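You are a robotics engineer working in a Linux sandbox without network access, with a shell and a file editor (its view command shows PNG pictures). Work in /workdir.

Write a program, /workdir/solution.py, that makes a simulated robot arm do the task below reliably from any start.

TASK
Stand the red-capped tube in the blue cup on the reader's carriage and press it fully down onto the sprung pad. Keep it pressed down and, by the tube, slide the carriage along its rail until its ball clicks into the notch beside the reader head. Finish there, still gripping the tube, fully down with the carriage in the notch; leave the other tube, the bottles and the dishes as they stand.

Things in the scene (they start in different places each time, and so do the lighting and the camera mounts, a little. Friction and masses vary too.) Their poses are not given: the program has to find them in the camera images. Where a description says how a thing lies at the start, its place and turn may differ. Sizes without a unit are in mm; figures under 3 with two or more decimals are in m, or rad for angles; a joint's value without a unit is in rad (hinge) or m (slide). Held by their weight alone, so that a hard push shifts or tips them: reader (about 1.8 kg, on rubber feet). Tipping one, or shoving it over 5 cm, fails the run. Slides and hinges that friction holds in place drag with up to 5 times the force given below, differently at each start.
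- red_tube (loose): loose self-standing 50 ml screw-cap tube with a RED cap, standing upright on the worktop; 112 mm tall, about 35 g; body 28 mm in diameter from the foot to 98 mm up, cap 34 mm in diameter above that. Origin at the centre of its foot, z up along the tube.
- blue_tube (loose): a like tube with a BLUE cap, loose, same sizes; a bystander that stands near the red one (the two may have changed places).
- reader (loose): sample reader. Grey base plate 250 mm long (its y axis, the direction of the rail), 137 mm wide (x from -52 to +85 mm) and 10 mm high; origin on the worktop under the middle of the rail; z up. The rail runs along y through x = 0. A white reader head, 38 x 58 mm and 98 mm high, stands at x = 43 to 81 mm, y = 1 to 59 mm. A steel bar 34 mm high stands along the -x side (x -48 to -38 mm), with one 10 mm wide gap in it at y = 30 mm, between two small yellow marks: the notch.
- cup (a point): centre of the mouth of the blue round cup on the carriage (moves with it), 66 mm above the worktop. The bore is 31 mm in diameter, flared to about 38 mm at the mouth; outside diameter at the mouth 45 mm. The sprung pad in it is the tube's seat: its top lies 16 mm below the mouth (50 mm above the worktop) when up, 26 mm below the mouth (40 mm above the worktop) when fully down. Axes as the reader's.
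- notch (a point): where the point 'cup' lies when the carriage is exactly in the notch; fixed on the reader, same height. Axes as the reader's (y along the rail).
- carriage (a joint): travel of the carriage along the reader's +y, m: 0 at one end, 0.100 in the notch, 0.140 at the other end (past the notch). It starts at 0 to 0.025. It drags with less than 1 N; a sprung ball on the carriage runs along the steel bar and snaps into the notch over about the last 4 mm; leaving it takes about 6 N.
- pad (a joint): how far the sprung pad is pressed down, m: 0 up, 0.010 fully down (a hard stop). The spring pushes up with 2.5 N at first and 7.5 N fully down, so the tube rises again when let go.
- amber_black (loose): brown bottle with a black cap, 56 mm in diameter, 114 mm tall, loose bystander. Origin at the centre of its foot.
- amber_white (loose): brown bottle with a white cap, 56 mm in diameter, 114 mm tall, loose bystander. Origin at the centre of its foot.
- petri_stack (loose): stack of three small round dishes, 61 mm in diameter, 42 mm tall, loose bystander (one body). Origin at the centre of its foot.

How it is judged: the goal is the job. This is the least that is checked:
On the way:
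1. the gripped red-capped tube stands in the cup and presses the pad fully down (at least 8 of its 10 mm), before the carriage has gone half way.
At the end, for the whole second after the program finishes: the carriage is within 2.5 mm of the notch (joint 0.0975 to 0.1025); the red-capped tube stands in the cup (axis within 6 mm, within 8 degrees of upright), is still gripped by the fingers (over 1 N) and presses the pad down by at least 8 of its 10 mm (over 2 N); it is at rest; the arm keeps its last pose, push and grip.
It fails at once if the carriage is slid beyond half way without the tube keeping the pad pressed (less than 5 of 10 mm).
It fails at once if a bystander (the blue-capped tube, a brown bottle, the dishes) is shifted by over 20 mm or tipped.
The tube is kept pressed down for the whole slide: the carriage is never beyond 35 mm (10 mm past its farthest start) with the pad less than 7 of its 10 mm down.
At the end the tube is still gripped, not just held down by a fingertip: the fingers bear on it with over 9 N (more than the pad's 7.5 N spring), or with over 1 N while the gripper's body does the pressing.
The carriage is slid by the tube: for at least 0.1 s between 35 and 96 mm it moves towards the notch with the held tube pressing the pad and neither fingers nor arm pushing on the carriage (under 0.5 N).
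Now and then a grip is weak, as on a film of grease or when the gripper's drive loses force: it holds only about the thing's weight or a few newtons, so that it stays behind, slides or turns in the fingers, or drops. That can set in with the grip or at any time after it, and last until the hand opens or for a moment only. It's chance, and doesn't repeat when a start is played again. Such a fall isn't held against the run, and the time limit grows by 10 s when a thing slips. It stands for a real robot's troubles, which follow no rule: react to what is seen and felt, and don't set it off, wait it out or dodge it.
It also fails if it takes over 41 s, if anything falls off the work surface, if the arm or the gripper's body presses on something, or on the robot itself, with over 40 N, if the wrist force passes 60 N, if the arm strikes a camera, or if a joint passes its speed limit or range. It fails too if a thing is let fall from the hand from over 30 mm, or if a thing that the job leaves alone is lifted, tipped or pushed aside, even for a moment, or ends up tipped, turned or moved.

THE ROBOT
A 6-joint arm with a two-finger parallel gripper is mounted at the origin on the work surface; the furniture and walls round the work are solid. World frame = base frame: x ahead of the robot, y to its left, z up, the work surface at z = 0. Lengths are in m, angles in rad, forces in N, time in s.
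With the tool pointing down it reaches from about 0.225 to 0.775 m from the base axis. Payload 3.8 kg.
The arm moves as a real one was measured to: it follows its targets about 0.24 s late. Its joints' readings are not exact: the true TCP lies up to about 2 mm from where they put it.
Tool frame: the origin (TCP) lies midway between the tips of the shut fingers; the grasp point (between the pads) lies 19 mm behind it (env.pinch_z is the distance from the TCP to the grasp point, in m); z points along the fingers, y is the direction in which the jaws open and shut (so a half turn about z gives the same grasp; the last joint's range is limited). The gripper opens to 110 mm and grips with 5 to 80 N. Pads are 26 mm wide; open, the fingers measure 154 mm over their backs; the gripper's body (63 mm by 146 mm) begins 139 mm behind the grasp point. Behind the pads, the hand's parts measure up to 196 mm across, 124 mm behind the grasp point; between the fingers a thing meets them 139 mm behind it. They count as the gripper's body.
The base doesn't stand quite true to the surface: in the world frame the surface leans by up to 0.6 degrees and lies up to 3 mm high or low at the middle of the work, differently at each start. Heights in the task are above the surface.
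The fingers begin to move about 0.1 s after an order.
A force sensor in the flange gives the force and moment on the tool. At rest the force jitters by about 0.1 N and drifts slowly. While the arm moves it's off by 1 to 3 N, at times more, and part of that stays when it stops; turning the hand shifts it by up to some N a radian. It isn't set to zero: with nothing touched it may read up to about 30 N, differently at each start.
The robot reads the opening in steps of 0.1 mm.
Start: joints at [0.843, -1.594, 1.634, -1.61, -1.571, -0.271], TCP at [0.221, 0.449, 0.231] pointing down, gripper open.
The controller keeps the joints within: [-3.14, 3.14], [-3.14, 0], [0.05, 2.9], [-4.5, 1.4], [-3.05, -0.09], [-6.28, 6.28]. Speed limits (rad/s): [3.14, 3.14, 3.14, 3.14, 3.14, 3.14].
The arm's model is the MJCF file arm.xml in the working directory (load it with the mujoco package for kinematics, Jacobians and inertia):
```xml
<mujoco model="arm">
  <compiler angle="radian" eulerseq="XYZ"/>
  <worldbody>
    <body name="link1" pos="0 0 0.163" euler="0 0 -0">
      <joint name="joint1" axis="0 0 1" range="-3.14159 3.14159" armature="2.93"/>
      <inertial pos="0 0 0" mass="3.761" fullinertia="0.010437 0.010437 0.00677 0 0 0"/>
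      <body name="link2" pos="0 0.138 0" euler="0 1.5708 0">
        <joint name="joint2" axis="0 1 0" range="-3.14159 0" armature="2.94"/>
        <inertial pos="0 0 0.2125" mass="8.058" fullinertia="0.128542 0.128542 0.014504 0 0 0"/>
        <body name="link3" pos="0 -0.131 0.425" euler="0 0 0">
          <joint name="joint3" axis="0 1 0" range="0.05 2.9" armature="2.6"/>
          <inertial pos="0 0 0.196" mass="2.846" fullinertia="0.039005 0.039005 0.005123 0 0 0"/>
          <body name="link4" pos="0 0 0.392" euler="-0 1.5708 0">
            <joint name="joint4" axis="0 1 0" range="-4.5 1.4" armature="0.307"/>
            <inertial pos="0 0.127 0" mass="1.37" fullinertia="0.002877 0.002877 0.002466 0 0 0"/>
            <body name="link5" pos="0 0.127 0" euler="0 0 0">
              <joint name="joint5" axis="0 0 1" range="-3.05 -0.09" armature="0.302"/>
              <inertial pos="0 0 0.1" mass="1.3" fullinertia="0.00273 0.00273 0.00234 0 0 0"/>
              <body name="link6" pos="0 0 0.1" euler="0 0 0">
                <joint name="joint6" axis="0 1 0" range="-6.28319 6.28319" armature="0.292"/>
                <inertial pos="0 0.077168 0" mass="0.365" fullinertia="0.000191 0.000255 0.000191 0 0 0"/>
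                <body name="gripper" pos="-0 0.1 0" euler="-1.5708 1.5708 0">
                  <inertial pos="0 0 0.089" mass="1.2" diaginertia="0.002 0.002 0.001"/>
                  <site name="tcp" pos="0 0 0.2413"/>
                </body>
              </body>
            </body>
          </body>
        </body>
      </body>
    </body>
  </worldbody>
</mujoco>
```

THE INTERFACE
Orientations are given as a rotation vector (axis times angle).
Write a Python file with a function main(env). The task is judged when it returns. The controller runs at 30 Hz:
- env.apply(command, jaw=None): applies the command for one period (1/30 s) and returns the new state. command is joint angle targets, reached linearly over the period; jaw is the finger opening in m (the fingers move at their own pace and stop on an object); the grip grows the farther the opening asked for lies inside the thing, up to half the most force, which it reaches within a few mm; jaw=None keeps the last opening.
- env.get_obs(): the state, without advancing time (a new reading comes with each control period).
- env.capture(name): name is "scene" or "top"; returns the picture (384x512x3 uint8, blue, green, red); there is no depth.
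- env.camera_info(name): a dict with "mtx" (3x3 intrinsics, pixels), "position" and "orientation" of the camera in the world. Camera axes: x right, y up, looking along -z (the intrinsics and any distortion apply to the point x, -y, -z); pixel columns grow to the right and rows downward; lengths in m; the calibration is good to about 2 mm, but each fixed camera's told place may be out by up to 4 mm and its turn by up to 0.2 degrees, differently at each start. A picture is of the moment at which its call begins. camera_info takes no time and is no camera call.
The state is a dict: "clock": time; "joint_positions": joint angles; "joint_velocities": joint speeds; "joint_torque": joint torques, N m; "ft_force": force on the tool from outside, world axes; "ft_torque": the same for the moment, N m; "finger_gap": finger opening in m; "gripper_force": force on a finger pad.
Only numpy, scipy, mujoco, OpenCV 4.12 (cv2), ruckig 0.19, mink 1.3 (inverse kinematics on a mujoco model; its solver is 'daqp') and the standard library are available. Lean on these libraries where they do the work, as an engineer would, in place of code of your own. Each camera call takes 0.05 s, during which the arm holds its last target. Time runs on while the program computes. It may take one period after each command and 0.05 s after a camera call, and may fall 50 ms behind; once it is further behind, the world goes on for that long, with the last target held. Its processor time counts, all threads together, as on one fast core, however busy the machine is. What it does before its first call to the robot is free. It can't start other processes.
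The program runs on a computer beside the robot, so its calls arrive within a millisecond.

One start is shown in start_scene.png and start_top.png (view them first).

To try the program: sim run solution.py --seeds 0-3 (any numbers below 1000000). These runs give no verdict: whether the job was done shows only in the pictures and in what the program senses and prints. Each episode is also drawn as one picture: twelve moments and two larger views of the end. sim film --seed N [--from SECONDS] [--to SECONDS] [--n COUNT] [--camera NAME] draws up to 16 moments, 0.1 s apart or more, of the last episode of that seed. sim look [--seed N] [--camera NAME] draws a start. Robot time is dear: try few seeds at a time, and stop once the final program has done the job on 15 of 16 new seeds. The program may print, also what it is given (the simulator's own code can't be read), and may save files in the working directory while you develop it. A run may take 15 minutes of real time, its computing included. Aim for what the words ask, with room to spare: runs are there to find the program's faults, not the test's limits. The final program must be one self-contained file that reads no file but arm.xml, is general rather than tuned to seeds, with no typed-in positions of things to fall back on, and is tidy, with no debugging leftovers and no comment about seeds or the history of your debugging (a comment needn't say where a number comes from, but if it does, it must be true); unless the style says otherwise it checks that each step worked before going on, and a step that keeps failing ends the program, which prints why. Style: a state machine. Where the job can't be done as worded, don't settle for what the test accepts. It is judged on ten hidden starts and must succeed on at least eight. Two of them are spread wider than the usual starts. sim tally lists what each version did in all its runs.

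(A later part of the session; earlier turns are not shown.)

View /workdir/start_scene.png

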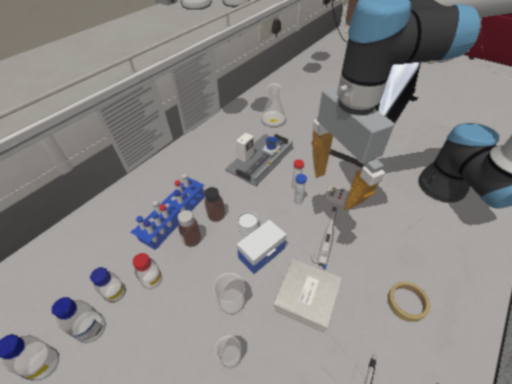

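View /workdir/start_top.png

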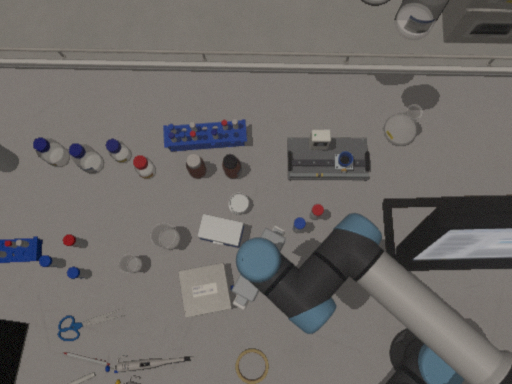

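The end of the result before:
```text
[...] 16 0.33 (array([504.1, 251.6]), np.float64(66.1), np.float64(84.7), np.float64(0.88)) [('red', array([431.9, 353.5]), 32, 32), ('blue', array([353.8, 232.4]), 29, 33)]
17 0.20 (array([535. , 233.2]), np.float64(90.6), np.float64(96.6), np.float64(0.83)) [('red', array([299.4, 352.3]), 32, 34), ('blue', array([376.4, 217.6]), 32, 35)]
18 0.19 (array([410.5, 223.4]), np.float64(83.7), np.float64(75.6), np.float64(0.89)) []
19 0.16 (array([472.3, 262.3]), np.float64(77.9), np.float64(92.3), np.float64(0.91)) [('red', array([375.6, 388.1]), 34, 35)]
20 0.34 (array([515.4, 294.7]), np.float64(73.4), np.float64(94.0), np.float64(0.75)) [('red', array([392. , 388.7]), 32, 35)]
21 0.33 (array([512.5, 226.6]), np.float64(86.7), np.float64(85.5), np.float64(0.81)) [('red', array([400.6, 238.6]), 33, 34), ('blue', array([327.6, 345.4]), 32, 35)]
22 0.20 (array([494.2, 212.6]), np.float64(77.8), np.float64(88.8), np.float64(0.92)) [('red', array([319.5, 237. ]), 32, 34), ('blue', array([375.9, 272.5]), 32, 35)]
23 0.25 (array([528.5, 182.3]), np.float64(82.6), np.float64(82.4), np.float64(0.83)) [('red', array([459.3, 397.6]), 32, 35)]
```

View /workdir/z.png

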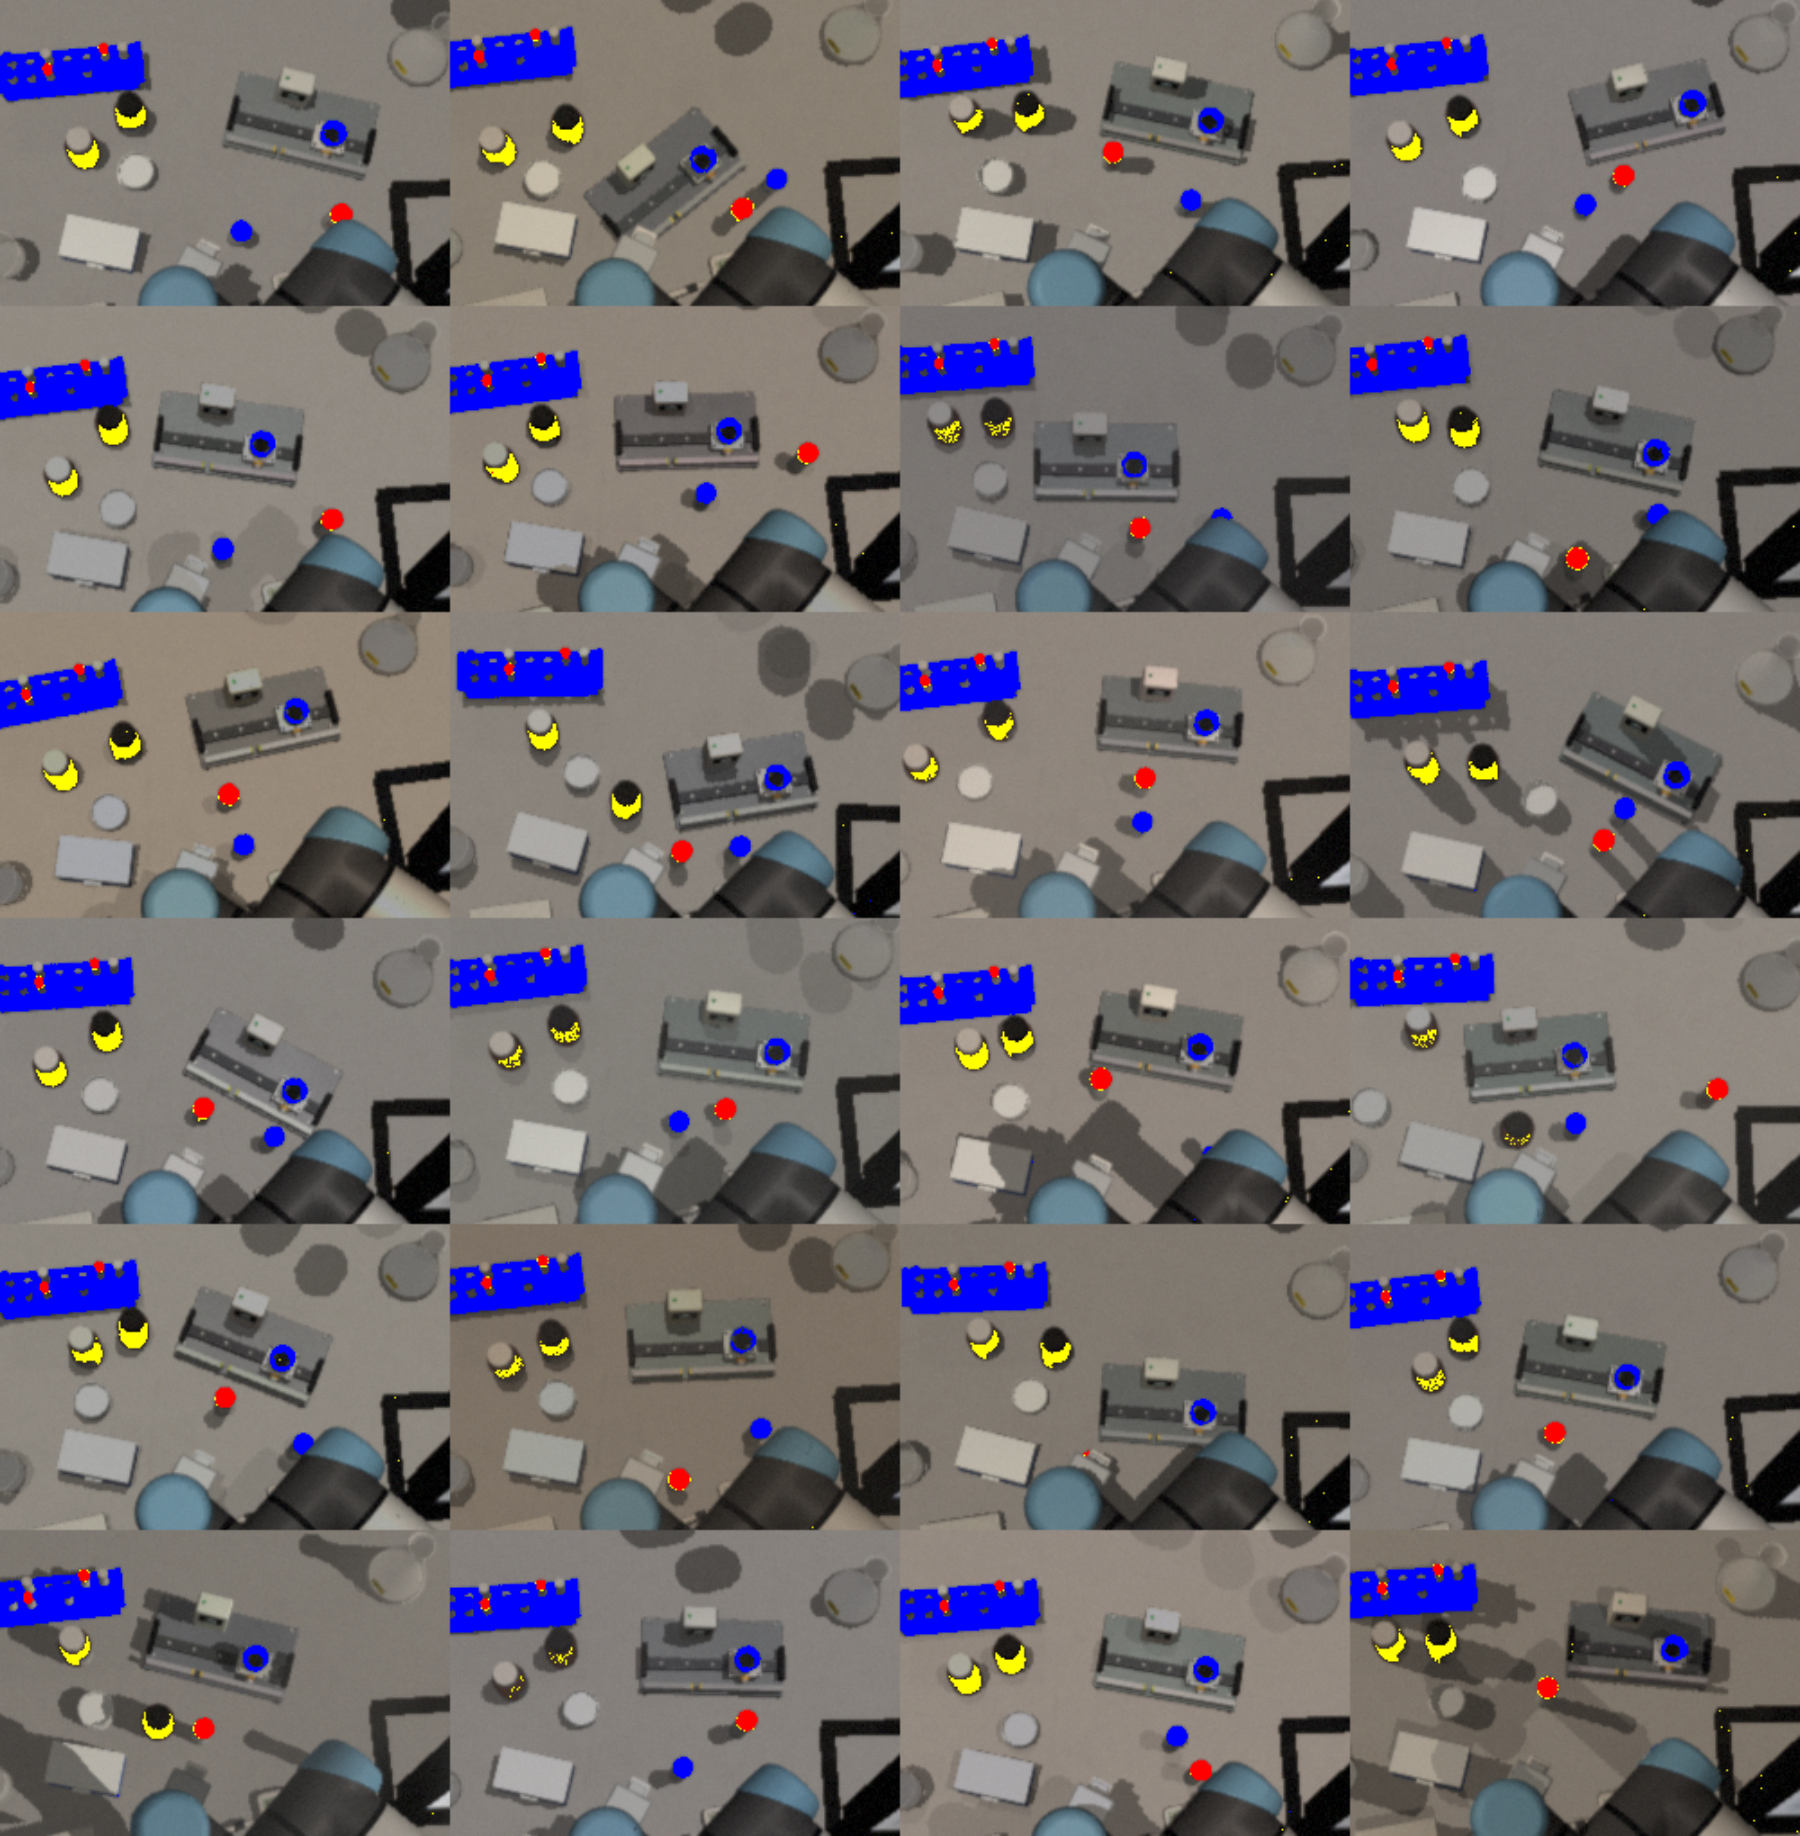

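```bash
cd /workdir; cat > part_arm.py <<'E'


# ---------------------------------------------------------------- arm

class Arm:
    """The arm with its tool pointing down. A pose is x, y, z of the TCP and the jaws' bearing."""

    def __init__(self):
        self.model = mujoco.MjModel.from_xml_path("arm.xml")
        self.data = mujoco.MjData(self.model)
        self.configuration = mink.Configuration(self.model)
        self.task = mink.FrameTask("tcp", "site", position_cost=1.0, orientation_cost=1.0)

    def connect(self, env):
        self.env, self.obs, self.jaw = env, env.get_obs(), None
        self.configuration.update(np.array(self.obs["joint_positions"]))
        self.target = np.zeros(4)
        self.target = self.pose

    @property
    def pose(self):
        self.data.qpos[:] = self.obs["joint_positions"]
        mujoco.mj_kinematics(self.model, self.data)
        yaw = bearing(self.data.site("tcp").xmat.reshape(3, 3)[:, 1])
        yaw = self.target[3] + (yaw - self.target[3] + np.pi) % (2 * np.pi) - np.pi
        return np.append(self.data.site("tcp").xpos, yaw)

    def step(self, target=None):
        """Command a pose for one period."""
        if target is not None:
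            self.target = np.array(target, float)
            turn = mink.SO3.from_rpy_radians(np.pi, 0, self.target[3] + np.pi / 2)
            self.task.set_target(mink.SE3.from_rotation_and_translation(turn, self.target[:3]))
            for _ in range(3):
                velocity = mink.solve_ik(self.configuration, [self.task], DT, "daqp", damping=1e-9)
                self.configuration.integrate_inplace(velocity, DT)
        self.obs = self.env.apply(self.configuration.q, self.jaw)

    def wait(self, seconds):
        for _ in range(round(seconds / DT)):
            self.step()

    def path(self, goal, speed, acceleration=1.2):
        """The poses, one per period, of a smooth straight move from the present target."""
        plan, state, point = Ruckig(4, DT), InputParameter(4), OutputParameter(4)
        state.current_position, state.target_position = list(self.target), list(goal)
        state.max_velocity = [speed] * 3 + [2.0]
        state.max_acceleration = [acceleration] * 3 + [7.0]
        state.max_jerk = [10 * acceleration] * 3 + [60.0]
        state.synchronization = type(state.synchronization).Phase
        result = Result.Working
        while result == Result.Working:
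            result = plan.update(state, point)
            point.pass_to_input(state)
            yield np.array(point.new_position)

    def move(self, goal, speed=0.35, acceleration=1.2):
        for pose in self.path(goal, speed, acceleration):
            self.step(pose)

    def settle(self, tolerance=0.3 * MM):
        """Wait for the arm to catch up with its target."""
        for _ in range(30):
            if np.linalg.norm((self.pose - self.target) * [1, 1, 1, 0.03]) < tolerance:
                break
            self.step()

    def set_jaw(self, opening, speed=0.06):
        start = self.obs["finger_gap"]
        for self.jaw in np.linspace(start, opening, 2 + int(abs(opening - start) / speed / DT))[1:]:
            self.step()

    def look(self, camera):
        return View(self.env.capture(camera), self.env.camera_info(camera))
E
cat > logwrap.py <<'E'


import pickle as _pk, time as _tm, traceback as _tb
class _Log:
    def __init__(s,e): s.e=e; s.L=[]; s.I=[]; s.pinch_z=e.pinch_z
    def apply(s,c,jaw=None):
        o=s.e.apply(c,jaw); s.L.append((np.array(c),jaw,o)); return o
    def get_obs(s): return s.e.get_obs()
    def capture(s,n):
        o=s.e.get_obs(); im=s.e.capture(n); s.I.append((n,im,s.e.camera_info(n),o)); return im
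    def camera_info(s,n): return s.e.camera_info(n)
_main=main
def main(env):
    w=_Log(env)
    try: _main(w)
    except Exception: print(_tb.format_exc())
    finally:
        name='data/r_%d.pkl'%(_tm.time_ns()//1000%10**11)
        _pk.dump((w.L,w.I),open(name,'wb')); print('LOG',name)
E
cat > exp1.py <<'E'

def main(env):
    np.set_printoptions(precision=2,suppress=True)
    a=Arm();a.connect(env)
    p=a.target.copy();r=np.linalg.norm(p[:2])
    a.move([*(r*heading(bearing(p)+.35)),p[2],p[3]+.35],.5);a.settle(.03)
    top,sc=a.look('top'),a.look('scene')
    rd=find_reader(top);red=find_caps(top,'red')[0].xy
    def scap(v,xy,z): return min(v.blobs('red',z),key=lambda b:np.linalg.norm(b.xy-xy))
    s0=scap(sc,red,CAP_CENTRE).xy
    print(a.obs['clock'],rd.cup*1e3,rd.to_notch,red*1e3,s0*1e3)
    view=bearing(red-sc.position[:2]);yv=nearest_equivalent(view+np.pi/2,a.target[3]-.8)
    y1=yv+np.pi/2;a.jaw=.058
    a.move([*red,.2,y1]);a.move([*red,.086,y1]);a.settle()
    for z in(.086,.07):
        a.move([*red,z,y1]);a.settle();a.set_jaw(.026);a.wait(.3);print(z,a.obs['finger_gap'],a.obs['gripper_force'])
        v=a.look('scene');a.set_jaw(.056,.1);a.wait(.2)
    a.move([*red,.07,yv]);a.settle()
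    for z in(.045,.06):
        a.move([*red,z,yv]);a.settle();a.set_jaw(.02);a.wait(.3);print(z,a.obs['finger_gap'],a.obs['gripper_force'])
        b=scap(a.look('scene'),red,CAP_CENTRE);print('shift',(b.xy-s0)*1e3)
        if z<.05:a.set_jaw(.05,.1);a.wait(.2)
    shift=b.xy-s0;cup=rd.cup-shift;H=.06
    a.move([*red,H+.13,yv]);a.settle();b=scap(a.look('scene'),red,CAP_CENTRE+.13);print('shift lifted',(b.xy-s0)*1e3)
    yr=nearest_equivalent(bearing(rd.rail),yv)
    a.move([*cup,H+.13,yr]);a.move([*cup,H+.075,yr]);a.settle();a.wait(.3);a.look('top');a.look('scene')
    F0=np.mean([o['ft_force'] for _,_,o in env.L[-6:]],0);print('insert',a.obs['clock'])
    for pose in a.path([*cup,H+.047,yr],.015):
        a.step(pose)
        if (a.obs['ft_force']-F0)[2]>8:print('rim');a.step(a.pose);return
    for i in range(150):
        f=(a.obs['ft_force']-F0)[2];a.step(a.target-[0,0,np.clip((14-f)*.0006,-.004,.004)*DT,0])
    print('slide',a.obs['clock'],f);a.look('scene')
    def run(dist,v):
        for i in range(int(abs(dist)/v/DT)):
            f=(a.obs['ft_force']-F0)[2];a.step(a.target+[*(rd.rail*np.sign(dist)*v*DT),-np.clip((14-f)*.0003,-.003,.003)*DT,0])
    run(rd.to_notch-.012,.03);run(.017,.005);a.wait(.5);a.look('scene');run(-.009,.005);run(.004,.005);a.wait(.6);a.look('scene');a.look('top')
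E
cat part_vision.py part_arm.py exp1.py logwrap.py > try.py; sim run try.py --seeds 2
```

```text
seed 2: stopped at 19.11 s: the arm or the gripper's body pressed on something with over 40 N (arm forearm on computer_c0) (19.11 s, 0.18 s of it while the program computed)
  peaks (forces smoothed over 0.04 s; joint_speed as a share of its limit): {'wrist_N': 1.84, 'joint_speed': 0.82}
  printed:
    0.8667 [527.91 204.48] 0.08329140089401807 [468.85 371.8 ] [462.51 377.93]
    0.086 0.02898 39.92438919860518
    0.07 0.02898 39.965704250636236
    0.045 0.02856 40.01676963003092
    shift [0.43 2.08]
    0.06 0.028419999999999997 40.17131404664724
    shift [0.22 2.08]
    shift lifted [-0.94  3.39]
    insert 16.8333
    LOG data/r_21450948109.pkl
seed 2 drawn, picture: /workdir/pics/film_4_2.png
1 run
```

View /workdir/pics/film_4_2.png

```bash
cd /workdir; cat > lg.py <<'E'
import pickle,sys,numpy as np,mujoco,cv2
m=mujoco.MjModel.from_xml_path('arm.xml');d=mujoco.MjData(m)
def fk(q):
    d.qpos[:]=q;mujoco.mj_kinematics(m,d);return d.site_xpos[0].copy()
np.set_printoptions(precision=2,suppress=True,linewidth=220)
def show(f,t0,t1,st=1):
    L,I=pickle.load(open(f,'rb'));L=[l for l in L if t0<=l[2]['clock']<=t1];o0=L[0][2]
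    for c,j,o in L[::st]:
        print('%.2f'%o['clock'],fk(c)*1e3,(fk(o['joint_positions'])-fk(c))*1e3,'F',o['ft_force']-o0['ft_force'],'T',(o['ft_torque']-o0['ft_torque']),'jaw %.1f %.1f %.1f'%((j or 0)*1e3,o['finger_gap']*1e3,o['gripper_force']))
if __name__=='__main__':show(sys.argv[1],float(sys.argv[2]),float(sys.argv[3]),int(sys.argv[4]) if len(sys.argv)>4 else 1)
E
python lg.py data/r_21450948109.pkl 4.3 5.6; python lg.py data/r_21450948109.pkl 16.7 20 2; python - <<'E'
from lg import *
L,I=pickle.load(open('data/r_21450948109.pkl','rb'))
o=L[-1][2];fk(o['joint_positions']);print(o['joint_positions'],d.xpos*1e3)
cv2.imwrite('z.png',np.vstack([cv2.resize(np.hstack([I[-2][1],I[-1][1]]),None,fx=2,fy=2,interpolation=cv2.INTER_CUBIC),np.hstack([cv2.resize(i[1][100:210,235:299],None,fx=5.33,fy=5.33,interpolation=cv2.INTER_CUBIC)[:,:341] for i in I[1:7]]+[np.zeros((586,2,3),np.uint8)])]))
E
```

View /workdir/z.png

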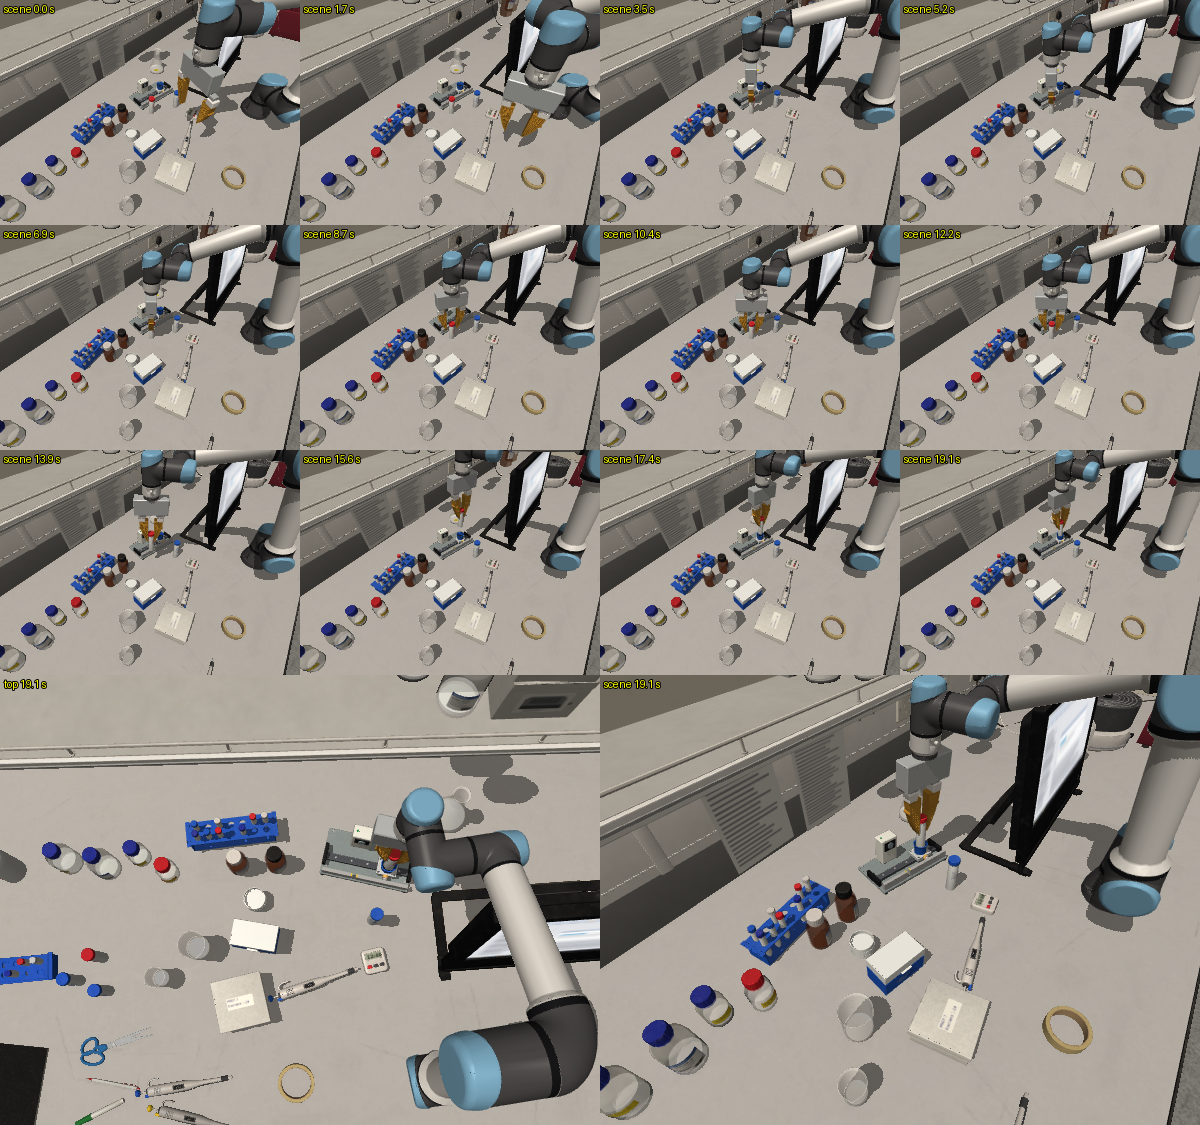

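```text
4.32 [468.85 371.8   86.  ] [0.   0.   0.03] F [0. 0. 0.] T [0. 0. 0.] jaw 44.0 51.8 0.0
4.35 [468.85 371.8   86.  ] [-0.   -0.    0.02] F [ 0.21 -0.33 -0.18] T [0.   0.   0.01] jaw 42.0 49.8 0.0
4.38 [468.85 371.8   86.  ] [0.   0.   0.01] F [ 0.52 -0.37  0.09] T [-0.01  0.    0.01] jaw 40.0 47.9 0.0
4.42 [468.85 371.8   86.  ] [0.   0.01 0.01] F [ 0.67 -0.47  0.26] T [-0.01  0.01  0.  ] jaw 38.0 45.9 0.0
4.45 [468.85 371.8   86.  ] [ 0.   -0.    0.01] F [ 0.36 -0.34 -0.01] T [-0.    0.01  0.01] jaw 36.0 44.0 0.0
4.48 [468.85 371.8   86.  ] [-0.    0.01  0.01] F [ 0.15 -0.38 -0.03] T [-0.    0.    0.01] jaw 34.0 42.0 0.0
4.52 [468.85 371.8   86.  ] [-0.    0.01  0.  ] F [ 0.37 -0.53 -0.2 ] T [-0.01  0.    0.  ] jaw 32.0 39.9 0.0
4.55 [468.85 371.8   86.  ] [-0. -0.  0.] F [ 0.61 -0.35 -0.17] T [-0.   -0.    0.01] jaw 30.0 37.9 0.0
4.58 [468.85 371.8   86.  ] [-0. -0.  0.] F [ 0.29 -0.13  0.24] T [0.02 0.01 0.01] jaw 28.0 36.0 0.0
4.62 [468.85 371.8   86.  ] [ 0.   -0.    0.01] F [ 0.57 -0.33 -0.08] T [0.   0.   0.01] jaw 26.0 34.0 0.0
4.65 [468.85 371.8   86.  ] [-0.    0.01  0.01] F [ 0.72 -0.44 -0.14] T [0.01 0.01 0.01] jaw 26.0 31.9 1.2
4.68 [468.85 371.8   86.  ] [0.01 0.01 0.01] F [ 0.43 -0.59 -0.02] T [-0.04 -0.03  0.01] jaw 26.0 30.1 14.9
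4.72 [468.85 371.8   86.  ] [ 0.02 -0.01  0.01] F [ 0.64 -0.46  0.02] T [-0.03 -0.02  0.01] jaw 26.0 29.0 39.9
4.75 [468.85 371.8   86.  ] [ 0.02 -0.    0.01] F [ 0.16 -0.24 -0.06] T [-0.02 -0.03  0.01] jaw 26.0 29.0 39.9
4.78 [468.85 371.8   86.  ] [ 0.02 -0.01  0.01] F [ 0.54 -0.28  0.09] T [-0.02 -0.02  0.01] jaw 26.0 29.0 39.9
4.82 [468.85 371.8   86.  ] [ 0.02 -0.    0.01] F [ 0.49 -0.32 -0.01] T [-0.02 -0.02  0.01] jaw 26.0 29.0 39.9
4.85 [468.85 371.8   86.  ] [ 0.02 -0.    0.01] F [ 0.73 -0.37 -0.18] T [-0.02 -0.02  0.  ] jaw 26.0 29.0 39.9
4.88 [468.85 371.8   86.  ] [ 0.01 -0.01  0.01] F [ 0.46 -0.35  0.01] T [-0.02 -0.03  0.01] jaw 26.0 29.0 39.9
4.92 [468.85 371.8   86.  ] [ 0.01 -0.    0.01] F [ 0.63 -0.34  0.09] T [-0.02 -0.02  0.01] jaw 26.0 29.0 39.9
5.00 [468.85 371.8   86.  ] [ 0.02 -0.    0.01] F [ 0.52 -0.11  0.04] T [-0.02 -0.02  0.01] jaw 32.0 29.0 39.9
5.03 [468.85 371.8   86.  ] [ 0.02 -0.    0.01] F [-0.03 -0.2  -0.31] T [-0.02 -0.01  0.01] jaw 35.0 29.0 39.9
5.07 [468.85 371.8   86.  ] [ 0.02 -0.    0.01] F [ 0.07 -0.6  -0.06] T [-0.02 -0.02  0.01] jaw 38.0 29.0 39.9
5.10 [468.85 371.8   86.  ] [ 0.01 -0.    0.01] F [ 0.66 -0.39  0.09] T [-0.01 -0.01  0.  ] jaw 41.0 30.7 7.3
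5.13 [468.85 371.8   86.  ] [0.01 0.01 0.01] F [ 0.39 -0.29 -0.1 ] T [0.02 0.01 0.01] jaw 44.0 32.9 0.2
5.17 [468.85 371.8   86.  ] [0.01 0.   0.  ] F [ 0.42 -0.53 -0.26] T [0.01 0.   0.01] jaw 47.0 35.4 0.0
5.20 [468.85 371.8   86.  ] [ 0.  0. -0.] F [ 0.45  0.13 -0.31] T [-0.    0.01  0.01] jaw 50.0 38.2 0.0
5.23 [468.85 371.8   86.  ] [-0.   -0.   -0.01] F [ 0.48 -0.21  0.05] T [-0.   -0.    0.01] jaw 53.0 41.2 0.0
5.27 [468.85 371.8   86.  ] [ 0.  0. -0.] F [ 0.64 -0.5  -0.21] T [-0.    0.01  0.  ] jaw 56.0 44.1 0.0
5.30 [468.85 371.8   86.  ] [-0.    0.01 -0.  ] F [ 0.43 -0.17 -0.14] T [-0.01  0.    0.01] jaw 56.0 47.0 0.0
5.33 [468.85 371.8   86.  ] [0.01 0.   0.01] F [ 0.48 -0.38 -0.1 ] T [-0.    0.01  0.  ] jaw 56.0 50.1 0.0
5.37 [468.85 371.8   86.  ] [ 0.  0. -0.] F [ 0.35 -0.26 -0.25] T [-0.01  0.    0.01] jaw 56.0 53.1 0.0
5.40 [468.85 371.8   86.  ] [ 0. -0. -0.] F [ 0.41 -0.42 -0.01] T [-0.    0.01  0.01] jaw 56.0 54.6 0.0
5.43 [468.85 371.8   86.  ] [ 0.  0. -0.] F [ 0.5  -0.14  0.17] T [0.   0.   0.01] jaw 56.0 55.3 0.0
5.47 [468.85 371.8   86.  ] [ 0. -0. -0.] F [ 0.53 -0.23  0.19] T [-0.01  0.01  0.  ] jaw 56.0 55.6 0.0
5.50 [468.85 371.8   85.93] [0.   0.   0.07] F [ 0.35 -0.45 -0.18] T [-0.    0.    0.01] jaw 56.0 55.9 0.0
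5.53 [468.85 371.8   85.41] [ 0.01 -0.    0.59] F [ 0.41 -0.27  0.21] T [-0.01  0.    0.02] jaw 56.0 55.9 0.0
5.57 [468.85 371.8   84.01] [0.01 0.   1.99] F [ 0.67 -0.43 -0.08] T [-0.01  0.01  0.01] jaw 56.0 56.0 0.0
5.60 [468.85 371.8   81.65] [0.01 0.01 4.3 ] F [ 0.51 -0.14  0.05] T [-0.    0.01  0.01] jaw 56.0 56.0 0.0
16.70 [527.68 202.4  135.  ] [-0.02 -0.    0.04] F [0. 0. 0.] T [0. 0. 0.] jaw 20.0 28.4 40.2
16.77 [527.68 202.4  135.  ] [-0.02 -0.    0.01] F [ 0.18 -0.26 -0.28] T [-0.01  0.    0.  ] jaw 20.0 28.4 40.2
16.83 [527.68 202.4  135.  ] [-0.02 -0.01 -0.01] F [ 0.24 -0.34 -0.23] T [-0.  0. -0.] jaw 20.0 28.4 40.2
17.00 [527.68 202.4  134.53] [-0.03 -0.    0.44] F [-0.07 -0.71 -0.29] T [-0.01  0.   -0.  ] jaw 20.0 28.4 40.2
17.07 [527.68 202.4  133.53] [-0.02 -0.    1.39] F [-0.1   0.04 -0.53] T [-0. -0.  0.] jaw 20.0 28.4 40.2
17.13 [527.68 202.4  132.53] [-0.01  0.    2.15] F [-0.16 -0.47 -0.44] T [-0. -0.  0.] jaw 20.0 28.4 40.2
17.20 [527.68 202.4  131.53] [-0.    0.    2.66] F [-0.33 -0.35 -0.38] T [-0.   -0.01 -0.  ] jaw 20.0 28.4 40.2
17.27 [527.68 202.4  130.53] [-0.01  0.    2.97] F [-0.2  -0.44 -0.47] T [-0. -0. -0.] jaw 20.0 28.4 40.2
17.33 [527.68 202.4  129.53] [-0.01  0.    3.16] F [-0.67  0.14 -0.22] T [-0.01 -0.01 -0.  ] jaw 20.0 28.4 40.2
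17.40 [527.68 202.4  128.53] [-0.01  0.    3.27] F [-0.71 -0.13 -0.35] T [-0.01 -0.   -0.01] jaw 20.0 28.4 40.2
17.47 [527.68 202.4  127.53] [-0.01 -0.    3.34] F [-0.68 -0.6  -1.09] T [ 0.   -0.   -0.01] jaw 20.0 28.4 40.2
17.53 [527.68 202.4  126.53] [-0.02  0.01  3.37] F [-0.02 -0.21 -0.64] T [ 0. -0. -0.] jaw 20.0 28.4 40.2
17.60 [527.68 202.4  125.53] [-0.02  0.    3.39] F [ 0.14 -0.67  0.08] T [ 0.    0.   -0.01] jaw 20.0 28.4 40.2
17.67 [527.68 202.4  124.53] [-0.02  0.    3.41] F [-0.54 -0.61 -0.48] T [-0.01 -0.01 -0.01] jaw 20.0 28.4 40.2
17.73 [527.68 202.4  123.53] [-0.02 -0.    3.42] F [-0.52 -0.61 -0.25] T [-0.   -0.   -0.01] jaw 20.0 28.4 40.2
17.80 [527.68 202.4  122.53] [-0.02  0.    3.42] F [-0.63 -0.71  0.18] T [-0.01 -0.   -0.01] jaw 20.0 28.4 40.2
17.87 [527.68 202.4  121.53] [-0.02 -0.    3.42] F [-0.31 -0.13  0.12] T [-0.   -0.   -0.01] jaw 20.0 28.4 40.2
17.93 [527.68 202.4  120.53] [-0.02  0.    3.42] F [-0.85 -0.59 -0.02] T [ 0.   -0.01 -0.01] jaw 20.0 28.4 40.2
18.00 [527.68 202.4  119.53] [-0.02 -0.    3.42] F [-0.3  -0.47  0.04] T [-0.01 -0.   -0.  ] jaw 20.0 28.4 40.2
18.07 [527.68 202.4  118.53] [-0.02 -0.    3.42] F [-0.21 -0.57  0.59] T [-0.02 -0.   -0.  ] jaw 20.0 28.4 40.2
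18.13 [527.68 202.4  117.53] [-0.02 -0.01  3.42] F [-0.29  0.03  0.22] T [-0.02  0.01 -0.  ] jaw 20.0 28.4 40.2
18.20 [527.68 202.4  116.53] [-0.02  0.    3.43] F [-0.27 -0.29  0.73] T [-0.02  0.01 -0.01] jaw 20.0 28.4 40.2
18.27 [527.68 202.4  115.53] [-0.02  0.    3.42] F [-0.44  0.24  0.69] T [-0.02  0.01 -0.  ] jaw 20.0 28.4 40.2
18.33 [527.68 202.4  114.53] [-0.02  0.    3.43] F [-0.26  0.2   0.3 ] T [-0.02  0.01 -0.01] jaw 20.0 28.4 40.2
18.40 [527.68 202.4  113.53] [-0.02  0.    3.43] F [-0.39  0.15  0.27] T [-0.02 -0.01 -0.01] jaw 20.0 28.4 40.2
18.47 [527.68 202.4  112.53] [-0.02  0.    3.43] F [-0.72  0.38  1.23] T [ 0.02  0.03 -0.01] jaw 20.0 28.4 40.2
18.53 [527.68 202.4  111.53] [-0.03  0.02  3.43] F [-0.61  0.19 -0.48] T [ 0.05  0.05 -0.  ] jaw 20.0 28.4 40.2
18.60 [527.68 202.4  110.53] [-0.04  0.04  3.43] F [-0.73  0.47 -0.42] T [ 0.13  0.1  -0.01] jaw 20.0 28.4 40.2
18.67 [527.68 202.4  109.53] [-0.06  0.06  3.42] F [-0.3   0.01  0.19] T [0.14 0.12 0.  ] jaw 20.0 28.4 40.2
18.73 [527.68 202.4  108.53] [-0.06  0.06  3.42] F [-0.42  0.38 -0.05] T [ 0.14  0.12 -0.  ] jaw 20.0 28.4 40.2
18.80 [527.68 202.4  107.53] [-0.07  0.06  3.42] F [-0.45  0.52  0.4 ] T [ 0.14  0.12 -0.01] jaw 20.0 28.4 40.2
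18.87 [527.68 202.4  107.  ] [-0.06  0.07  2.96] F [-0.29  0.58  0.33] T [ 0.15  0.12 -0.01] jaw 20.0 28.4 40.2
18.93 [527.68 202.4  106.87] [0.06 0.08 2.39] F [-0.88  0.26  0.6 ] T [ 0.1   0.21 -0.  ] jaw 20.0 28.4 40.2
19.00 [527.68 202.4  106.6 ] [0.41 0.09 2.52] F [-1.68  0.11  0.94] T [-0.04  0.38 -0.  ] jaw 20.0 28.4 40.2
19.07 [527.68 202.4  106.33] [0.69 0.1  2.72] F [-2.1  -0.45  1.69] T [-0.11  0.46 -0.01] jaw 20.0 28.4 40.2
[ 0.13 -1.38  1.72 -1.91 -1.57 -2.76] [[  0.     0.     0.  ]
 [  0.     0.   163.  ]
 [-17.47 136.89 163.  ]
 [ 77.74  16.98 580.54]
 [444.41  63.76 450.04]
 [428.34 189.74 450.04]
 [527.53 202.4  450.33]
 [527.81 202.43 350.33]]
```

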